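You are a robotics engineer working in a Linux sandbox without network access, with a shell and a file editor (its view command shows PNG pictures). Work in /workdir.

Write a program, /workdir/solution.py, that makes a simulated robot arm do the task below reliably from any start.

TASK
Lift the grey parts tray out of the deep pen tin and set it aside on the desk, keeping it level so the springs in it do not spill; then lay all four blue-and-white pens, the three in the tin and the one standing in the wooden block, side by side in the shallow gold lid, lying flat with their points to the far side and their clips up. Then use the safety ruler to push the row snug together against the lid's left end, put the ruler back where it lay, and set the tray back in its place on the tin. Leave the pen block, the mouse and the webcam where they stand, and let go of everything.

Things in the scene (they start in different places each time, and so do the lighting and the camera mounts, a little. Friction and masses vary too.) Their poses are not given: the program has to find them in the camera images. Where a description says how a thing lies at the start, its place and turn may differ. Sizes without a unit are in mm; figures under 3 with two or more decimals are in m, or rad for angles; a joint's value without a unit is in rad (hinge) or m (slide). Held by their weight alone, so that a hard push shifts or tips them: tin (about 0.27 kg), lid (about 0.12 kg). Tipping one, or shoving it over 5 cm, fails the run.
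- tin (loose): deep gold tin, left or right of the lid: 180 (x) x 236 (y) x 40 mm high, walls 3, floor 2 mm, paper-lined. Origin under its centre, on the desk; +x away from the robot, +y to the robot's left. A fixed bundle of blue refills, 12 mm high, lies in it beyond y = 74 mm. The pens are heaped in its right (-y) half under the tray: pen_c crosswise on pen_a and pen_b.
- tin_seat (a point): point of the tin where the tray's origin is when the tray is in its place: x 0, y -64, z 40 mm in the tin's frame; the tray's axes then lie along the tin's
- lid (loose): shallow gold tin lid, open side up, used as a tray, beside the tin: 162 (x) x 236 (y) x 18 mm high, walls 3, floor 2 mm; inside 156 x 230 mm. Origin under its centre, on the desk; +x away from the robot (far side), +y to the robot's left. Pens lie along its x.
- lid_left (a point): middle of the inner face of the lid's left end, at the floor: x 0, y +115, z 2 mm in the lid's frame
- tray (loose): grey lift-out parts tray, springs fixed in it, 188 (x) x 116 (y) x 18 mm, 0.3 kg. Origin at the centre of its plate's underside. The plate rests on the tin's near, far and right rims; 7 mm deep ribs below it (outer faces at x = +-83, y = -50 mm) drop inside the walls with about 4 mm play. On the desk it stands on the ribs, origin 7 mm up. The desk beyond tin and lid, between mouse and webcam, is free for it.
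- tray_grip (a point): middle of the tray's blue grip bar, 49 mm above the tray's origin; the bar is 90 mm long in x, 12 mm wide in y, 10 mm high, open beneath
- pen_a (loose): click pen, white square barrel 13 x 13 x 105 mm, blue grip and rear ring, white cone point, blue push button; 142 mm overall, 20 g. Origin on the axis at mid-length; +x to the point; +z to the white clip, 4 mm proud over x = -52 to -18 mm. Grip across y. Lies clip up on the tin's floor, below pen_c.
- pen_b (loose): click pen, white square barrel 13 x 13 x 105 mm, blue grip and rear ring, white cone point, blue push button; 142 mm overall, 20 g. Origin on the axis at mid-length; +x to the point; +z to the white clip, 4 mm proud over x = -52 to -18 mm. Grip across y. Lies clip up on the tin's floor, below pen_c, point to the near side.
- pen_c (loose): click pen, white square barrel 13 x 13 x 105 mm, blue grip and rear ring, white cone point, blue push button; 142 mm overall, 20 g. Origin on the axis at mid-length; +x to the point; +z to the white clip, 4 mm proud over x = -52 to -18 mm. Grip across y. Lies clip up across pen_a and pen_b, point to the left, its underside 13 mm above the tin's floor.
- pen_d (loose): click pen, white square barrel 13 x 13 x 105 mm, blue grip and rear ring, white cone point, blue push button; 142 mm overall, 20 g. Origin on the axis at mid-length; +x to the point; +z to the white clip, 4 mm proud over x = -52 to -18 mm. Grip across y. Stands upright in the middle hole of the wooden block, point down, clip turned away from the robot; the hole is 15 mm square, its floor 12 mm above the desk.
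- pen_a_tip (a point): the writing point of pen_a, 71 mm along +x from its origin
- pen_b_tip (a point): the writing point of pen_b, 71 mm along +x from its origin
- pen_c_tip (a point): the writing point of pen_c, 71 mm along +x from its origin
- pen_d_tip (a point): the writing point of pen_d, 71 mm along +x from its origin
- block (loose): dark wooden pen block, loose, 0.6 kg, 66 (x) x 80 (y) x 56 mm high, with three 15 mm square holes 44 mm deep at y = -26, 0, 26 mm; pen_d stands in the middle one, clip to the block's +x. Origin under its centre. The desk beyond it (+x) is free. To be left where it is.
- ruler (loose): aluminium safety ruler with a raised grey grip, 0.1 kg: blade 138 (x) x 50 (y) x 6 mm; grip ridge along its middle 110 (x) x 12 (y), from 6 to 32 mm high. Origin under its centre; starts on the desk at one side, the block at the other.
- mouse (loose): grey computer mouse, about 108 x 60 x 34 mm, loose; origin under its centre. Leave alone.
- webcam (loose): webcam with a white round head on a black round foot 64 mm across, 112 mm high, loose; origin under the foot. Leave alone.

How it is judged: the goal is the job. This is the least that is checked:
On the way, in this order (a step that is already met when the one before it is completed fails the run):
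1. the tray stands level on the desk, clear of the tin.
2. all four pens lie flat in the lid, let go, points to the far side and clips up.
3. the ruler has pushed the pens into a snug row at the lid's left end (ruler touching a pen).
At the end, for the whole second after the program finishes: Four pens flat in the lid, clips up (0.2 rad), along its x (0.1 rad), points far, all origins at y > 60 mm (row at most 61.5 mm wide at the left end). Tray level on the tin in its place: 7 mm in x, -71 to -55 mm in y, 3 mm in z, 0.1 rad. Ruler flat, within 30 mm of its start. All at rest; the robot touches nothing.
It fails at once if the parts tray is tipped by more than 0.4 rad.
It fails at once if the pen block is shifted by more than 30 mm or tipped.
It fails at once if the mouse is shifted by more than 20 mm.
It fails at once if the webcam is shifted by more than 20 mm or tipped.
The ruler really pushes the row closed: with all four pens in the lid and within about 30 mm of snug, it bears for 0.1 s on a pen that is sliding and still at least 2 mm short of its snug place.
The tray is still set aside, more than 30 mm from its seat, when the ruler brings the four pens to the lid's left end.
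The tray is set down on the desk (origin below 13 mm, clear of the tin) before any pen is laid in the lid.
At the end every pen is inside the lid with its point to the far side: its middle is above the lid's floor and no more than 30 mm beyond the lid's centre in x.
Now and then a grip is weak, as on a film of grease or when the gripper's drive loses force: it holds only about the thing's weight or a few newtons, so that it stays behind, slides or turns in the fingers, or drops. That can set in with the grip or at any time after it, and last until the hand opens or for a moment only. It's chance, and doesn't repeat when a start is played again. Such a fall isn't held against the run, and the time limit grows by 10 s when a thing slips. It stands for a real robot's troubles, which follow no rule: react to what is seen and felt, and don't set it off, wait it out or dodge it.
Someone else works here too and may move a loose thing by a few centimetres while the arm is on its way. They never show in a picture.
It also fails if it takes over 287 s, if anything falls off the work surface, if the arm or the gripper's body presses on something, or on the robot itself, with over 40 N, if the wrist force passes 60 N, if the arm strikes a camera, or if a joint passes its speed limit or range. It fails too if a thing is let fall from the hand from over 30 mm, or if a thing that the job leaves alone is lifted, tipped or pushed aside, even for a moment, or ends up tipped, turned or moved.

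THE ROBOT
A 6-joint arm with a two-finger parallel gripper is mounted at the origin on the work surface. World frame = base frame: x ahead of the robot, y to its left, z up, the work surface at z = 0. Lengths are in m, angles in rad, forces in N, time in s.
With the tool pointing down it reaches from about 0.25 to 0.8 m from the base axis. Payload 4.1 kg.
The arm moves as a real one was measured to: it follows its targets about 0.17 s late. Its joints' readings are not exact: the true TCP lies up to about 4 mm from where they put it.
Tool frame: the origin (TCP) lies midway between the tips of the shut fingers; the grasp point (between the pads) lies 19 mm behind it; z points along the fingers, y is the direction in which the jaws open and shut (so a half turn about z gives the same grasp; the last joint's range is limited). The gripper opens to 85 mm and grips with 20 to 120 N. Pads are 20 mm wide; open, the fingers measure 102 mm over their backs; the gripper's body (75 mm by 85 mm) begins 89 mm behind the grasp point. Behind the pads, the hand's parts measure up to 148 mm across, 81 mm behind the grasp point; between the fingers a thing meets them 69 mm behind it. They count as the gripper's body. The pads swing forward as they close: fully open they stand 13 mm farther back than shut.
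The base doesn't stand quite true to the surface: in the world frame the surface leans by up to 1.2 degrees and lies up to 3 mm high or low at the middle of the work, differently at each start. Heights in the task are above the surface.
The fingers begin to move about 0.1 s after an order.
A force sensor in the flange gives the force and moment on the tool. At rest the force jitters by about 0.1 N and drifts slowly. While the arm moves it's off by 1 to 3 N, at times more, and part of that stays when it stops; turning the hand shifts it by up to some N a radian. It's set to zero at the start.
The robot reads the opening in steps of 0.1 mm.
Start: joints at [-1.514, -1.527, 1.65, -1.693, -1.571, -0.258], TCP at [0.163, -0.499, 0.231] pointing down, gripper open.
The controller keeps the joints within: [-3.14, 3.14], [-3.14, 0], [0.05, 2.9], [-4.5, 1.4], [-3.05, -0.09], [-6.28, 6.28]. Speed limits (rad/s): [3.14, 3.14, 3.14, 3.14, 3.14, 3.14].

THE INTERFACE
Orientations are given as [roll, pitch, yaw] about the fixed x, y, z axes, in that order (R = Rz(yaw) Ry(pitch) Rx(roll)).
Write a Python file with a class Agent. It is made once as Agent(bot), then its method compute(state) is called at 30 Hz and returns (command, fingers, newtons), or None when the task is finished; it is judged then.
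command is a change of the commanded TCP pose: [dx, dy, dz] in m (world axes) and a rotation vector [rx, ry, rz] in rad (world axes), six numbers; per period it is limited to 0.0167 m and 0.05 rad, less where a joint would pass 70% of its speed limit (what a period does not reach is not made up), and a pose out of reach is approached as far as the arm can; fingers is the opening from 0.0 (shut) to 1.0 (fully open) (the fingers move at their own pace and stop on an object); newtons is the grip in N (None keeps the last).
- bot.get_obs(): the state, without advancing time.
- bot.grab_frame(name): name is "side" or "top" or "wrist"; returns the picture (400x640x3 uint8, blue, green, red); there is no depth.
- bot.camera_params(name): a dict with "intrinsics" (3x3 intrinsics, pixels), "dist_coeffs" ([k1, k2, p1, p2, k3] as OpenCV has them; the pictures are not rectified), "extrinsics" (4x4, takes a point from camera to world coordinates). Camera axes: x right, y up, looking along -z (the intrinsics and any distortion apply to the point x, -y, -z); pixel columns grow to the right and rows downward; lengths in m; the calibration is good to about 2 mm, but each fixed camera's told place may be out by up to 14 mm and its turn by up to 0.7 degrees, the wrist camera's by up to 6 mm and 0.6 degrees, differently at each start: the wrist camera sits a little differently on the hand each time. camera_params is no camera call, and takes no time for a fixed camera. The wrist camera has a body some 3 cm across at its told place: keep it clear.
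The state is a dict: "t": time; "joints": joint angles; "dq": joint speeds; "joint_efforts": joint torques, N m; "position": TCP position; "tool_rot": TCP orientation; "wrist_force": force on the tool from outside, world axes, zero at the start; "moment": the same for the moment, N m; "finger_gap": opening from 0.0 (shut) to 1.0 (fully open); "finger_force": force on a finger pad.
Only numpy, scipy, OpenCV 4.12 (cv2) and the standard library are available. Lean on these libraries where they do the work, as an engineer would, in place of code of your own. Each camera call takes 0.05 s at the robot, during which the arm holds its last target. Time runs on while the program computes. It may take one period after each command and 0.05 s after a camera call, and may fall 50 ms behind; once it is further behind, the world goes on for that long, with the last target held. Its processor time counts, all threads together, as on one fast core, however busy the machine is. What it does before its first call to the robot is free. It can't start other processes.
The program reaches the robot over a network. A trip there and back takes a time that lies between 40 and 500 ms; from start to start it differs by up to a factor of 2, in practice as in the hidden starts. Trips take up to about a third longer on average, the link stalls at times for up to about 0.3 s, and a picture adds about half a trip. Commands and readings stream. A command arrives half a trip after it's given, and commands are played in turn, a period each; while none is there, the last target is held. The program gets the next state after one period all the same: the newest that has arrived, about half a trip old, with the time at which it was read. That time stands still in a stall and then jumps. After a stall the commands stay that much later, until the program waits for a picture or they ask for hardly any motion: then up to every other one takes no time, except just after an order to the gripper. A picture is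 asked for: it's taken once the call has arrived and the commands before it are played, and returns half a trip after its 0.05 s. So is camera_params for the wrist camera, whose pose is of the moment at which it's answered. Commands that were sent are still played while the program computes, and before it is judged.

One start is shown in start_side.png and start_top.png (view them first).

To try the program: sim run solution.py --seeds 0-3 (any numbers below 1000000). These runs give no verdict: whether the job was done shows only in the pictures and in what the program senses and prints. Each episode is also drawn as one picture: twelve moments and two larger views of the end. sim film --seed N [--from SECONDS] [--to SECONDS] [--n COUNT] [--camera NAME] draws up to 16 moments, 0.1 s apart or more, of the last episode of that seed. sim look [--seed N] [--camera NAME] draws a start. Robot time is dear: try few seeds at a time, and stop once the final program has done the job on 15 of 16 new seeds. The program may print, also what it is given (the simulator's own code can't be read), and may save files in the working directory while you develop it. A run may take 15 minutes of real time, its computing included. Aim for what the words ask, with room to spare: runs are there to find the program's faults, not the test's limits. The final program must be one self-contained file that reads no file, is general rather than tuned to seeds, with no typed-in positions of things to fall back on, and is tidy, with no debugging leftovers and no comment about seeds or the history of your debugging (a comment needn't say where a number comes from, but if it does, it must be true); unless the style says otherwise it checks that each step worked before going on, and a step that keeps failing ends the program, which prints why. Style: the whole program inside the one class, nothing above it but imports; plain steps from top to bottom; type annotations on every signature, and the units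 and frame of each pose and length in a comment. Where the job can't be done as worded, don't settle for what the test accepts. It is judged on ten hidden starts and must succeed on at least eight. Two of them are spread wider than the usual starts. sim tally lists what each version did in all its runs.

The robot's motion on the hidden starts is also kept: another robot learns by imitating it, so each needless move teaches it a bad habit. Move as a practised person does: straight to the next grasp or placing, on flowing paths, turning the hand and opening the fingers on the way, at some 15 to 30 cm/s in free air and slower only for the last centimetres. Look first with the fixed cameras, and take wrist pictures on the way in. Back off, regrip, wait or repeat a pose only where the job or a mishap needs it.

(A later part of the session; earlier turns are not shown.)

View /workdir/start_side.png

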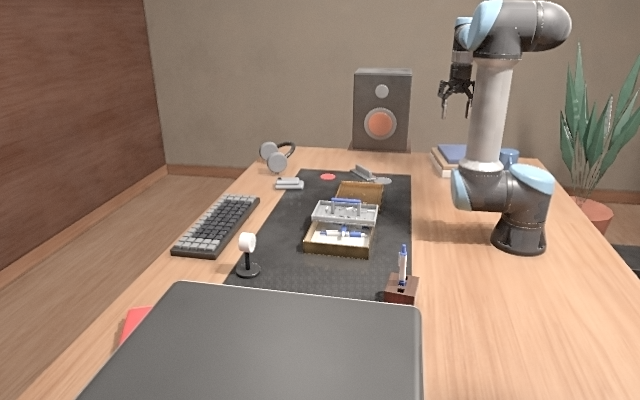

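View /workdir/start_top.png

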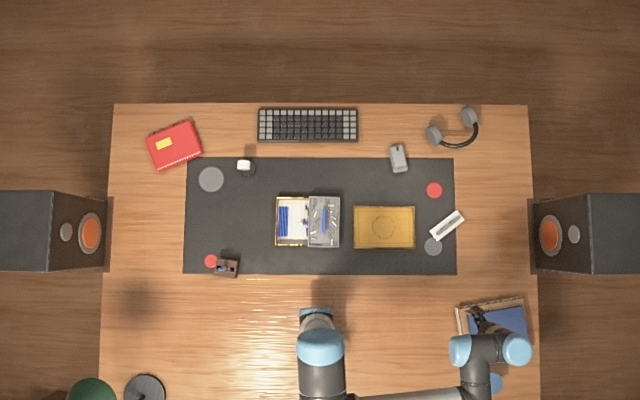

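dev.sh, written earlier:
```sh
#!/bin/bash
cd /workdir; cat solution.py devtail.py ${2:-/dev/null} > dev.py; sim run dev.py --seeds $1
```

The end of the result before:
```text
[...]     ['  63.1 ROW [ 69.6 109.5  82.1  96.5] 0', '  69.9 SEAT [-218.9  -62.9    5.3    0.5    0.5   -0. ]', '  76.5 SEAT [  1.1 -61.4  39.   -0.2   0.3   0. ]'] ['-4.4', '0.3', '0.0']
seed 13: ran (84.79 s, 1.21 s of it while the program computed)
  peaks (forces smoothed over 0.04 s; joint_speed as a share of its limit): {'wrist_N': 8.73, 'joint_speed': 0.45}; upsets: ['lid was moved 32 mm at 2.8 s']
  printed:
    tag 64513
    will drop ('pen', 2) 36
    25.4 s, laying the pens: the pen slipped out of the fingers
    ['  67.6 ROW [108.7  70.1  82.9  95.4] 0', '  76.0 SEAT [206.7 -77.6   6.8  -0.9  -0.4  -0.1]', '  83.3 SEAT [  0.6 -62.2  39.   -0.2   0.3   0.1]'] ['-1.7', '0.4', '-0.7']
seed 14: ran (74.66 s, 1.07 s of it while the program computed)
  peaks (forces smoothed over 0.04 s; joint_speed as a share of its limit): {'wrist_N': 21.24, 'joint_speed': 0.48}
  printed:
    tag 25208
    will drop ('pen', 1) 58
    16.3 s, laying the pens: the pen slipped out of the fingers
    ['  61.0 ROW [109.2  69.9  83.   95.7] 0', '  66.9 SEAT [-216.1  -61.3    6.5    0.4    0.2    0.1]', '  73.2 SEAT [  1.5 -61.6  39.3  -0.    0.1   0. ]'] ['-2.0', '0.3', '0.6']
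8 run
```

```bash
cd /workdir && cat -n solution.py | sed -n 1,470p
```

```bash
cd /workdir && cat -n solution.py | sed -n 471,1000p
```

```bash
cd /workdir && cat devtail.py dev.sh drop.py show.py tr.py pk.py ed.py; ls runs | head -50; sim tally
```

```text
     1	from collections import deque
     2	from collections.abc import Callable, Generator, Sequence
     3	from itertools import product
     4	from typing import Any, NamedTuple
     5	
     6	import cv2
     7	import numpy as np
     8	from numpy.typing import ArrayLike
     9	from scipy.ndimage import convolve1d
    10	from scipy.optimize import least_squares
    11	from scipy.spatial import cKDTree
    12	from scipy.spatial.transform import Rotation
    13	
    14	
    15	class Agent:
    16	    """Sets the tray aside, lays four pens in the lid, closes the row with the ruler and puts both back.
    17	
    18	    Poses are 4x4 matrices in m, in the world frame unless a comment names another; angles are in rad.
    19	    The hand frame has its origin at the TCP, z back along the fingers and x towards the wrist camera,
    20	    so a hand that points straight down has a level pose. Steps are generators of one command per period.
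    21	    """
    22	
    23	    Steps = Generator[tuple, None, Any]
    24	
    25	    class Mishap(Exception):
    26	        """A step went wrong and may be tried again."""
    27	
    28	    class Failure(Exception):
    29	        """The job cannot be finished."""
    30	
    31	    class View(NamedTuple):
    32	        image: np.ndarray       # undistorted BGR
    33	        projection: np.ndarray  # 3x4, world (m) to pixels
    34	        eye: np.ndarray         # camera position, m, world
    35	        free: np.ndarray        # 1 where neither the hand nor the border hides the scene
    36	        cache: dict             # colour channels and their gradients
    37	
    38	    # Weights of blue, green and red that bring out a colour; edges in "any" may have either sign.
    39	    COLOURS = {"gold": (-1, 1.5, -0.5), "shiny": (-0.4, 0.9, 0.1), "blue": (1, -0.5, -0.5), "red": (0, -1, 1),
    40	               "pale": (1.4, 0, -0.6), "cool": (0.7, 0, -1), "dark": (-0.3, -0.3, -0.4), "any": (0.2, 0.3, 0.5)}
    41	    CLEAR_EDGE = 30.0  # grey levels
    42	
    43	    # What the cameras look for: boxes of (colour, centre, size), in mm in the thing's own frame.
    44	    LID = (("gold", (0, 0, 9), (162, 236, 18)),)
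    45	    LID_RIM = (("shiny", (0, 0, 18), (162, 236, 0)),)
    46	    TIN = (("gold", (0, 0, 20), (180, 236, 40)),)
    47	    TIN_RIM = (("shiny", (0, 0, 40), (180, 236, 0)),)
    48	    REFILLS = (("blue", (0, 92, 8), (120, 34, 12)),)
    49	    SEATED_BAR = (("blue", (0, -64, 89), (88, 12, 10)),)
    50	    BAR = (("blue", (0, 0, 49), (87.3, 11.3, 8)),)
    51	    TRAY_RIM = (("any", (0, 0, 18), (188, 116, 0)), ("any", (0, 0, 18), (181, 109, 0)))
    52	    RULER = (("pale", (0, 0, 3), (138, 50, 6)),)
    53	    RIDGE = (("any", (0, 0, 19), (110, 12, 26)),)
    54	    BLOCK = (("any", (0, 0, 56), (66, 80, 0)), ("dark", (0, 26, 56), (15, 15, 0)), ("dark", (0, -26, 56), (15, 15, 0)))
    55	    WEBCAM = (("pale", (0, 0, 92), (34, 42, 20)),)
    56	    PEN = (("blue", (35.8, 0, 0), (32.2, 12.2, 9)), ("blue", (-62.3, 0, 0), (16.6, 6, 3)))
    57	    STRIPE = (("blue", (-2.5, 0, 6.5), (29.5, 3.2, 0)),)
    58	    OPEN_PADS = (("cool", (0, 45.75, 29.6), (20, 6.5, 28)), ("cool", (0, -45.75, 29.6), (20, 6.5, 28)))
    59	
    60	    # For the wrist camera: the model that finds a thing, and the one that then measures it.
    61	    MODELS = {"lid": (LID, LID_RIM), "tin": (TIN + REFILLS, TIN_RIM), "tray": (BAR, BAR + TRAY_RIM),
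    62	              "ruler": (RULER, RULER), "block": (BLOCK, BLOCK), "pen": (PEN + STRIPE, PEN + STRIPE)}
    63	
    64	    # Room that things take: half length, half width and height, m, in their own frames.
    65	    BULK = {"tin": (0.09, 0.118, 0.04), "lid": (0.081, 0.118, 0.018), "tray": (0.094, 0.058, 0.054),
    66	            "ruler": (0.069, 0.025, 0.032), "block": (0.033, 0.04, 0.056), "webcam": (0.035, 0.035, 0.112),
    67	            "upright pen": (0.012, 0.01, 0.154)}
    68	
    69	    PERIOD = 1 / 30                                  # s
    70	    FAST, BRISK, SLOW, CREEP = 0.28, 0.15, 0.04, 0.004  # m/s
    71	    TURN_RATES = (1.35, 0.8, 0.8)                    # rad/s of yaw, pitch and roll
    72	    GRIP = 22.0                                      # N; light, so that a load slides before the wrist is overloaded
    73	    FLIP = np.diag([1.0, -1.0, -1.0, 1.0])           # tool to hand frame, and told to OpenCV camera axes
    74	    PEN_RISE = 0.0085                                # m, a lying pen's axis above the tin's or lid's origin
    75	
    76	    def __init__(self, bot: Any) -> None:
    77	        self.bot = bot
    78	        self.state: dict = {}
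    79	        self.forces: deque = deque(maxlen=12)      # latest wrist forces, N, world
    80	        self.target = np.zeros(6)                  # commanded hand pose: x, y, z (m, world), yaw, pitch, roll
    81	        self.opening = 0.085                       # m, ordered jaw gap
    82	        self.load: str | None = None               # name of the thing carried
    83	        self.grip = np.eye(4)                      # its pose in the hand frame
    84	        self.gaps: list[float] = []                # m, jaw gaps read since it was gripped
    85	        self.lift = 0.0                            # m, world height to rise to before the next move sideways
    86	        self.lens: dict = {}
    87	        self.mount = np.eye(4)                     # wrist camera in the hand frame
    88	        self.things: dict[str, np.ndarray] = {}    # last known pose of each thing
    89	        self.levels: dict[str, np.ndarray] = {}    # measured points of the desk, m, world
    90	        self.clutter = np.zeros((0, 3))            # points where the top camera saw no bare desk, m, world
    91	        self.tin_from_above = np.zeros(3)          # where that camera saw the tin, m, world
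    92	        self.tray_spot = np.eye(4)                 # where the tray is set aside
    93	        self.loose_pens: list[np.ndarray] = []     # poses of lying pens still to be fetched
    94	        self.next_place = 0.092                    # m, lid frame: y at which the next pen should fit
    95	        self.row: list[float] = []                 # m, lid frame: y of each pen seen lying properly
    96	        self.ruler_home: np.ndarray | None = None
    97	        self.steps = self.job()
    98	
    99	    def compute(self, state: dict) -> tuple | None:
   100	        self.state = state
   101	        self.forces.append(np.asarray(state["wrist_force"]))
   102	        try:
   103	            return next(self.steps, None)
   104	        except self.Failure as reason:
   105	            print(f"Stopped at {state['t']:.1f} s: {reason}")
   106	            return None
   107	
   108	    # ------------------------------------------------------------------ the job
   109	
   110	    def job(self) -> Steps:
   111	        self.target = self.to_vector(self.hand())
   112	        self.survey()
   113	        self.calibrate_wrist_camera()
   114	        yield from self.attempt("setting the tray aside", self.set_tray_aside)
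   115	        self.loose_pens = [self.things["tin"] @ self.frame((0, -0.045, 0.02), np.pi / 2)]  # the crosswise pen is on top
   116	        for _ in range(3):
   117	            yield from self.lay_all_pens()
   118	            yield from self.attempt("closing the row", self.close_row)
   119	            if len(self.row) == 4:
   120	                break
   121	        else:
   122	            raise self.Failure("the pens keep getting out of line under the ruler")
   123	        yield from self.attempt("putting the tray back", self.put_tray_back)
   124	
   125	    def attempt(self, name: str, step: Callable[[], Steps], tries: int = 4) -> Steps:
   126	        """Run a step, and after a mishap run it afresh from what the cameras then show."""
   127	        for _ in range(tries):
   128	            try:
   129	                return (yield from step())
   130	            except self.Mishap as mishap:
   131	                yield from self.recover(name, mishap)
   132	        raise self.Failure(f"{name} failed {tries} times")
   133	
   134	    def recover(self, name: str, mishap: Exception) -> Steps:
   135	        """Report a mishap and free the hand to rise; a load that is still held is kept."""
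   136	        print(f"{self.state['t']:.1f} s, {name}: {mishap}")
   137	        self.lift = min(self.target[2] + 0.045, 0.12)
   138	        if not self.load:
   139	            yield from self.release(0.024)
   140	
   141	    def survey(self) -> None:
   142	        """Find everything roughly in the top camera's picture."""
   143	        lens = self.bot.camera_params("top")
   144	        view = self.make_view(self.bot.grab_frame("top"), lens, np.asarray(lens["extrinsics"]) @ self.FLIP)
   145	        desk = self.grid((0.53, 0, 0), 0.37, 0.7, 0.005)  # m, world: the arm's whole working area
   146	
   147	        def tint(colour: str, offsets: ArrayLike) -> np.ndarray:
   148	            """A colour's strength at offsets (m, world) from every place on the desk."""
   149	            return self.sample(self.channel(view, colour), self.project(view, desk + np.array(offsets)[:, None]))
   150	
   151	        def find(name: str, model: tuple, likely: np.ndarray, yaws: np.ndarray, spacing: float, blur: float = 1.0,
   152	                 bias: np.ndarray = np.zeros(len(desk))) -> None:
   153	            for other, pose in self.things.items():
   154	                likely = likely & (self.distance(other, pose, desk) > 0.02)
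   155	            matches = self.search(view, model, desk[likely], [self.frame((0, 0, 0), yaw) for yaw in yaws], spacing, blur,
   156	                                  bias=bias[likely])
   157	            if not matches or matches[0][1] < 0.2:
   158	                raise self.Failure(f"the top camera does not show the {name}")
   159	            self.things[name] = matches[0][0]
   160	
   161	        square = np.arange(-0.48, 0.49, 0.06)
   162	        reached = (desk[:, 0] > 0.25) & (np.hypot(*desk.T[:2]) < 0.84)
   163	        find("lid", self.LID, tint("gold", self.grid((0, 0, 0), 0.04, 0.07, 0.08)).min(axis=0) > 25, square, 0.05, 2.0)
   164	        refills = tint("blue", self.grid((0, 0.092, 0.01), 0.03, 0, 0.03)).max(axis=0) > 10
   165	        find("tin", self.SEATED_BAR + self.REFILLS, reached & refills, square, 0.03)
   166	        self.things["tray"] = self.things["tin"] @ self.frame((0, -0.064, 0.04))
   167	        self.tin_from_above = self.things["tin"][:3, 3]
   168	        ahead, left, _ = (desk - (self.things["tin"][:3, 3] + self.things["lid"][:3, 3]) / 2).T
   169	        beside = reached & (ahead < 0.2) & (np.abs(left) > 0.12)
   170	        grey = np.abs(tint("red", [(0, 0, 0.02)])[0]) < 30
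   171	        find("ruler", self.RULER + self.RIDGE, beside & grey, np.arange(-np.pi / 2, np.pi / 2, 0.1), 0.035,
   172	             bias=-2 * np.maximum(ahead - 0.08, 0))  # farther back it could be the mouse
   173	        other_side = left * left[np.argmin(self.distance("ruler", self.things["ruler"], desk))] < 0
   174	
   175	        # The block's outline can be faint, so its colours count too: dark brown all round, with the blue pen in the middle.
   176	        ring = [(0.021 * x, 0.022 * y, 0.056) for x, y in product((-1, 1), (-1, 0, 1))]
   177	        light = tint("any", ring) + 30
   178	        redness = tint("red", ring) / light
   179	        blueness = tint("gold", ring).min(axis=0) - tint("gold", [(0, 0, z) for z in (0.06, 0.13, 0.15)]).mean(axis=0)
   180	        likeness = (5 * np.minimum(blueness / light.mean(axis=0), 0.12) + 4 * np.minimum(redness.min(axis=0), 0.16)
   181	                    - 3 * np.maximum(redness.max(axis=0) - 0.3, 0) - np.maximum(light.max(axis=0) / np.percentile(light, 70) - 0.85, 0))
   182	        find("block", self.BLOCK, beside & other_side & (likeness > 0.2), np.arange(-0.9, 0.91, 0.1), 0.015, bias=likeness)
   183	        self.things["upright pen"] = self.things["block"]
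   184	        white = tint("any", [(0, 0, 0.1)])[0] / 255
   185	        find("webcam", self.WEBCAM, (ahead > 0.08) & (np.hypot(*desk.T[:2]) < 0.9) & (tint("pale", [(0, 0, 0.1)])[0] > 80), np.arange(0, np.pi, 0.4), 0.015, bias=white)
   186	
   187	        # The mat is the one large patch that is not wood; whatever else is not wood, or has edges, is clutter.
   188	        blue, _, red = cv2.split(view.image)
   189	        not_wood = np.uint8(red - blue < 0.3 * red)
   190	        patches, _ = cv2.findContours(not_wood, cv2.RETR_EXTERNAL, cv2.CHAIN_APPROX_SIMPLE)
   191	        mat = cv2.morphologyEx(cv2.fillPoly(not_wood.copy(), patches, 1), cv2.MORPH_OPEN, np.ones((45, 45)))
   192	        off_mat = cv2.morphologyEx(not_wood & (1 - cv2.dilate(mat, np.ones((5, 5)))), cv2.MORPH_OPEN, np.ones((5, 5)))
   193	        on_mat = cv2.erode(mat, np.ones((9, 9))) & (np.hypot(*self.slopes(view, "any", 1.0)) > 0.9)
   194	        taken = self.sample(np.float32(off_mat | on_mat), self.project(view, desk[None]))[0] > 0.5
   195	        for name in ("tin", "lid"):
   196	            taken &= self.distance(name, self.things[name], desk) > 0.025
   197	        self.clutter = desk[taken]
   198	
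   199	    def calibrate_wrist_camera(self) -> None:
   200	        """Correct the wrist camera's told mount by where the open finger pads appear in its picture."""
   201	        self.lens = self.bot.camera_params("wrist")
   202	        told = np.linalg.inv(self.hand()) @ np.asarray(self.lens["extrinsics"]) @ self.FLIP
   203	        view = self.make_view(self.bot.grab_frame("wrist"), self.lens, told)
   204	        shifts = np.vstack([self.grid((0, 0, z), 0.01, 0.01, 0.0007) for z in np.arange(-0.009, 0.01, 0.003)])
   205	        rough, _ = self.search(view, self.OPEN_PADS, shifts, [np.eye(4)], 0.003, 1.0)[0]
   206	        seen, agreement = self.fit([view], self.OPEN_PADS, rough, (0.004, 0.004, 0.004, 0.001, 0.001, 0.003), (4, 2, 2))
   207	        if agreement < 0.25:
   208	            raise self.Failure("the wrist camera does not show the finger pads")
   209	        self.mount = np.linalg.inv(seen) @ told
   210	
   211	    # ------------------------------------------------------------------ the tray
   212	
   213	    def set_tray_aside(self) -> Steps:
   214	        if not self.load:
   215	            yield from self.visit_tray()
   216	            if self.tray_is_aside():
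   217	                return
   218	            self.tray_spot = self.free_spot(self.things["tin"][:3, 3] - self.tin_from_above)
   219	            yield from self.grasp_tray()
   220	        yield from self.travel(self.holding(self.raised(self.tray_spot, 0.04)))
   221	        yield from self.look()
   222	        yield from self.set_down(self.tray_spot, 0.003, 0.007)
   223	        self.levels["tray"] = self.apply(self.things["tray"], (0, 0, -0.007))
   224	
   225	    def tray_is_aside(self) -> bool:
   226	        tray = self.things["tray"]
   227	        footprint = self.apply(tray, self.grid((0, 0, 0), 0.094, 0.058, 0.02))
< truncated lines 228-249 >
...      if not self.locate(view, "tin"):
   250	                raise self.Mishap("the tin is not to be seen under the tray")
   251	
   252	    def tray_is_seated(self) -> bool:
   253	        placed = np.linalg.inv(self.things["tin"]) @ self.things["tray"]
   254	        x, y, z = placed[:3, 3] - (0, -0.063, 0.039)
   255	        return abs(x) < 0.006 and abs(y) < 0.006 and abs(z) < 0.004 and abs(self.heading(placed)) < 0.07
   256	
   257	    def grasp_tray(self) -> Steps:
   258	        upright = self.level(self.things["tray"] @ self.frame((0, 0, 0.049))) @ self.frame((0, 0, -0.049))  # about its bar
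   259	        yield from self.grasp("tray", upright, self.frame((0, 0, -0.032)), 0.03)
   260	        self.lift = self.things["tin"][2, 3] + 0.105
   261	
   262	    def free_spot(self, drift: np.ndarray) -> np.ndarray:
   263	        """Pose for the tray on bare desk near the tin.
   264	
   265	        drift (m, world) is how far the tin stands from where the top camera saw it. Either that camera is
   266	        off or the tin was moved, so the clutter is avoided both as seen and shifted along.
   267	        """
   268	        tray, lid = self.level(self.things["tray"]), self.things["lid"]
   269	        spots = self.apply(tray, self.grid((0, 0, 0), 0.36, 0.24, 0.012))
   270	        reach = np.hypot(*spots.T[:2])
   271	        spots = spots[(reach > 0.28) & (reach < 0.76) & (spots[:, 0] > 0.2)]
   272	        rim = self.grid((0, 0, 0), 0.094, 0.058, 0.0232) @ tray[:3, :3].T
   273	        footprints = spots[:, None] + rim
   274	        behind_lid = self.apply(lid, self.grid((-0.22, 0, 0), 0.14, 0.06, 0.02))  # room for the tilted hand
   275	        taken = np.vstack([self.clutter, self.clutter + drift, behind_lid])[:, :2]
   276	        room = cKDTree(taken).query(footprints[..., :2], distance_upper_bound=0.06)[0].min(axis=1)
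   277	        room = np.minimum(room, 1.6 * self.distance("tin", self.things["tin"], footprints).min(axis=1))
   278	        for name in ("lid", "ruler", "block", "webcam"):
   279	            room = np.minimum(room, self.distance(name, self.things[name], footprints).min(axis=1))
   280	        for name, share in product(("upright pen", "webcam"), (0.25, 0.5, 0.75)):
   281	            passing = footprints + share * (tray[:3, 3] - spots[:, None])
   282	            room = np.minimum(room, 0.01 + self.distance(name, self.things[name], passing).min(axis=1))
   283	        beyond = spots[:, 0] > tray[0, 3] + 0.15
   284	        best = np.argmax(np.minimum(room, 0.04) + 0.012 * beyond - 0.1 * np.linalg.norm(spots - tray[:3, 3], axis=1))
   285	        if room[best] < 0.008:
   286	            raise self.Failure("there is no room for the tray on the desk")
   287	        return self.frame((*spots[best, :2], self.desk_height(spots[best]) + 0.007), self.heading(tray))
   288	
   289	    # ------------------------------------------------------------------ the pens
   290	
   291	    def lay_all_pens(self) -> Steps:
   292	        """Bring pens to the lid until a picture shows four lying properly."""
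   293	        for _ in range(16):
   294	            try:
   295	                if self.load:
   296	                    yield from self.lay_pen()
   297	                elif self.loose_pens:
   298	                    yield from self.move_lying_pen()
   299	                elif "upright pen" in self.things:
   300	                    yield from self.move_upright_pen()
   301	                else:
   302	                    yield from self.inspect_lid()
   303	                    if len(self.row) == 4:
   304	                        return
   305	                    if not self.loose_pens:
   306	                        yield from self.sweep_desk()
   307	            except self.Mishap as mishap:
   308	                yield from self.recover("laying the pens", mishap)
   309	                if "pen" in self.things and not self.load:
   310	                    fallen = self.things.pop("pen")
   311	                    if "upright pen" not in self.things or self.distance("block", self.things["block"], fallen[:3, 3]) > 0:
   312	                        self.loose_pens.insert(0, fallen)
   313	        raise self.Failure("the four pens could not be laid in the lid")
   314	
   315	    def move_lying_pen(self) -> Steps:
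   316	        pen = self.loose_pens.pop(0)
   317	        for _ in range(4):
   318	            yield from self.travel(self.level(pen) @ self.frame((-0.035, 0, 0.075)), 0.024)
   319	            view = yield from self.look()
   320	            pens = self.stray_pens(view)
   321	            if not pens:
   322	                pens = yield from self.look_around(pen[:3, 3])
   323	                if not pens:
   324	                    raise self.Mishap("no loose pen is to be seen here")
   325	                pen = min(pens, key=lambda other: np.linalg.norm(other[:2, 3] - pen[:2, 3]))
   326	                continue
   327	            expected, pen = pen, self.choose_pen(view, pens, pen)
   328	            offset = np.linalg.inv(self.level(expected)) @ pen
   329	            if np.hypot(*offset[:2, 3]) < 0.05 and abs(self.heading(offset)) < 0.6:
   330	                break
   331	        else:
   332	            raise self.Mishap("the loose pen cannot be made out")
   333	        if not self.shows_stripe(view, pen):
   334	            raise self.Failure("pen on side")
   335	        yield from self.grasp("pen", pen, self.pen_grip(0.0), 0.022)
   336	        yield from self.lay_pen()
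   337	
   338	    def stray_pens(self, view: View) -> list[np.ndarray]:
   339	        """Poses of the pens in view that do not lie properly in the lid."""
   340	        centre = self.unproject(view, np.array([[320, 200]]), 0.0)[0]
   341	        for name in ("tin", "lid"):
   342	            if self.distance(name, self.things[name], centre) < 0.03:
   343	                self.locate(view, name)
   344	        return [pen for pen in self.find_pens(view, self.desk_height(centre) + 0.012) if not self.is_laid(view, pen)]
   345	
   346	    def choose_pen(self, view: View, pens: list[np.ndarray], expected: np.ndarray) -> np.ndarray:
   347	        """The pen to take next: one that lies on top, else the one expected. The others are noted for later."""
   348	        on_top = [pen for pen in pens if pen[2, 3] - self.floor_under(pen) > 0.013]
   349	        chosen = min(on_top or pens, key=lambda pen: np.linalg.norm(pen[:2, [0, 3]] * (0.03, 1) - expected[:2, [0, 3]] * (0.03, 1)))
   350	        self.note_pens([pen for pen in pens if pen is not chosen], chosen[:3, 3])
   351	        rise = chosen[2, 3] - self.floor_under(chosen)
   352	        resting = min((0.0065, 0.0195), key=lambda height: abs(height - rise))  # m: on the floor, or on other pens
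   353	        if abs(resting - rise) < 0.0045:
   354	            chosen = self.raised(chosen, resting - rise)
   355	        return self.fit([view], self.PEN, self.raised(chosen, max(0.0, 0.002 - rise)), (0.003, 0.003, 0, 0, 0, 0.03), (3, 2))[0]
   356	
   357	    def note_pens(self, pens: list[np.ndarray], around: np.ndarray) -> None:
   358	        """Replace what was known of the loose pens around a point (m, world) by the pens just seen."""
   359	        unseen = [old for old in self.loose_pens if np.linalg.norm(old[:2, 3] - around[:2]) > 0.11
   360	                  and all(np.linalg.norm(old[:2, 3] - pen[:2, 3]) > 0.03 for pen in pens)]
   361	        self.loose_pens = sorted(pens, key=lambda pen: abs(self.heading(pen))) + unseen
   362	
   363	    def look_around(self, place: np.ndarray) -> Steps:
   364	        """The stray pens seen from high above a place (m, world)."""
   365	        hand = self.frame((*place[:2], 0.21), self.target[3]) @ self.frame((-0.04, 0, 0))
   366	        if not self.reachable(hand):
   367	            return []
   368	        yield from self.travel(hand)
   369	        return self.stray_pens((yield from self.look()))
   370	
   371	    def sweep_desk(self) -> Steps:
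   372	        """Look over the work area, piece by piece, until a missing pen turns up."""
   373	        for ahead, name in product((0, 0.2, -0.16), ("tin", "block", "lid")):
   374	            self.loose_pens = yield from self.look_around(self.things[name][:3, 3] + (ahead, 0, 0))
   375	            if self.loose_pens:
   376	                return
   377	        raise self.Failure("a pen is lost")
   378	
   379	    def floor_under(self, pen: np.ndarray) -> float:
   380	        """World height (m) of the tin's floor, the lid's floor or the desk, whichever is under the pen."""
   381	        for name in ("tin", "lid"):
   382	            if self.distance(name, self.things[name], pen[:3, 3]) == 0:
   383	                x, y, _ = self.apply(np.linalg.inv(self.things[name]), pen[:3, 3])
   384	                return self.apply(self.things[name], (x, y, 0.002))[2]
   385	        return self.desk_height(pen[:3, 3])
   386	
   387	    def move_upright_pen(self) -> Steps:
   388	        lean, _, _ = self.plan_upright_pen()
   389	        above = self.frame((0.03, 0, 0.175))  # m, block frame
   390	        tilts = [tilt for tilt in np.arange(np.pi / 2 - lean, 0, -0.05)
   391	                 if self.reachable(self.level(self.things["block"]) @ above @ self.frame((0, 0, 0), 0, tilt))]
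   392	        view = yield from self.visit("block", above @ self.frame((0, 0, 0), 0, max(tilts, default=0)), 0.03)
   393	        block = self.things["upright pen"] = self.level(self.things["block"])
   394	        pen = block @ self.frame((0, 0, 0.083), 0, np.pi / 2)
   395	        if self.fit([view], self.PEN[1:] + self.STRIPE, pen, (0.002, 0.003, 0.003, 0, 0.04, 0.04), (8, 4, 2))[1] < 0.3:
   396	            del self.things["upright pen"]
   397	            self.things["pen"] = block @ self.frame((0, 0, 0.03))
   398	            raise self.Mishap("the pen no longer stands in the block")
   399	        lean, heading, droop = self.plan_upright_pen()
   400	        yield from self.grasp("pen", pen, self.pen_grip(lean), 0.035, block[:3, :3] @ (0.45, 0, 0.9))
   401	        self.lift = self.target[2] + 0.07
   402	        yield from self.lay_pen(heading, droop)
   403	
   404	    def pen_grip(self, lean: float) -> np.ndarray:
   405	        """Pose in the hand frame of a pen gripped in the middle by a hand that leans back so far (rad) along it."""
   406	        corner = 0.0105 * np.sin(lean)  # m, how much lower than the TCP the leaning pads reach
   407	        return np.linalg.inv(self.frame((0.005 * np.sin(lean), 0, corner - 0.0042), 0, -lean))
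   408	
   409	    def plan_upright_pen(self) -> tuple[float, float, float]:
   410	        """Share the upright pen's quarter turn between the grasp and the laying, so that the arm reaches both.
   411	
   412	        Returns the hand's lean on the pen, and the pen's heading and droop (lid frame) as it is laid, in rad.
   413	        If the arm cannot lay it straight, it goes into the lid's free half aslant and is gripped again from above.
   414	        """
   415	        lifted = self.level(self.things["block"]) @ self.frame((0.005, 0, 0.155), 0, np.pi / 2)
   416	        leans = sorted(np.radians(np.arange(20, 81, 4)), key=lambda lean: abs(lean - 0.7))
   417	        for droop, heading, lean in product((0, 0.15, 0.3), (0, 0.85, -0.85), leans):
   418	            from_pen = np.linalg.inv(self.pen_grip(lean))
   419	            laying = self.place_in_lid(-0.048 if heading else 0.008, heading, droop) @ from_pen
   420	            if self.reachable(lifted @ from_pen) and self.reachable(laying) and self.has_room(laying):
   421	                return lean, heading, droop
   422	        raise self.Failure("the arm cannot reach both the upright pen and the lid")
   423	
   424	    def place_in_lid(self, y: float, heading: float = 0.0, droop: float = 0.0) -> np.ndarray:
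   425	        """Pose of a pen about to be let go at y (m, lid frame), 1.5 mm above the floor."""
   426	        rise = self.PEN_RISE + 0.0015 + max(0.0, 0.071 * np.sin(droop) - 0.005)
   427	        return self.level(self.things["lid"] @ self.frame((0, y, rise))) @ self.frame((0, 0, 0), heading, droop)
   428	
   429	    def lay_pen(self, heading: float = 0.0, droop: float = 0.0) -> Steps:
   430	        """Carry the gripped pen to the lid and lay it in the row, or aslant (rad, lid frame) to be gripped again."""
   431	        leaning = -self.grip[2, 0] > 0.3
   432	        y = -0.048 if heading else min(self.next_place, 0.04 if leaning else 1)  # m, lid frame
   433	        view = yield from self.visit("lid", self.holding(self.frame((-0.035, min(y, 0.065), 0.085), heading, droop)))
   434	        if not heading:
   435	            y = self.free_place(view, 0.04 if leaning else 0.092)
   436	        hand = self.holding(self.place_in_lid(y, heading, droop))
   437	        fingertips = self.apply(hand, [(0.0105, 0, 0), (-0.0105, 0, 0)])[:, 2].min()
   438	        hand = self.raised(hand, max(0.0, self.place_in_lid(y)[2, 3] - 0.005 - fingertips))
   439	        if self.load_slid():
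   440	            yield from self.lower(hand, 0.006, 0.0)
   441	        else:
   442	            yield from self.move([(self.raised(hand, 0.035), self.BRISK), (self.raised(hand, 0.007), self.BRISK), (hand, self.SLOW)])
   443	        if heading:
   444	            self.loose_pens.insert(0, self.place_in_lid(y, heading))
   445	        else:
   446	            self.next_place = y - 0.028
   447	        yield from self.release(0.02)
   448	        del self.things["pen"]
   449	
   450	    def free_place(self, view: View, leftmost: float) -> float:
   451	        """The first y (m, lid frame) from leftmost on where a pen and the fingers fit beside the pens there."""
   452	        lid = self.things["lid"]
   453	        rows, columns = np.nonzero(cv2.erode(self.blue_mask(view), np.ones((3, 3))))
   454	        blue = self.apply(np.linalg.inv(lid), self.unproject(view, np.c_[columns, rows], lid[2, 3] + self.PEN_RISE))
   455	        taken = blue[(np.abs(blue[:, 0]) < 0.08) & (np.abs(blue[:, 1]) < 0.117), 1]
   456	        for y in np.arange(leftmost, -0.092, -0.001):
   457	            if np.sum(np.abs(taken - y) < 0.022) < 10:
   458	                return float(y)
   459	        raise self.Failure("there is no room left in the lid for the pen")
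   460	
   461	    def inspect_lid(self) -> Steps:
   462	        self.read_row((yield from self.visit("lid", self.frame((-0.055, 0.02, 0.115)), 0.03)))
   463	
   464	    def read_row(self, view: View) -> None:
   465	        """Note the pens in view as lying properly in the lid, or as loose."""
   466	        lid = self.things["lid"]
   467	        self.row, self.loose_pens = [], []
   468	        for pen in self.find_pens(view, lid[2, 3] + self.PEN_RISE):
   469	            if self.is_laid(view, pen):
   470	                self.row.append(float(self.apply(np.linalg.inv(lid), pen[:3, 3])[1]))
```

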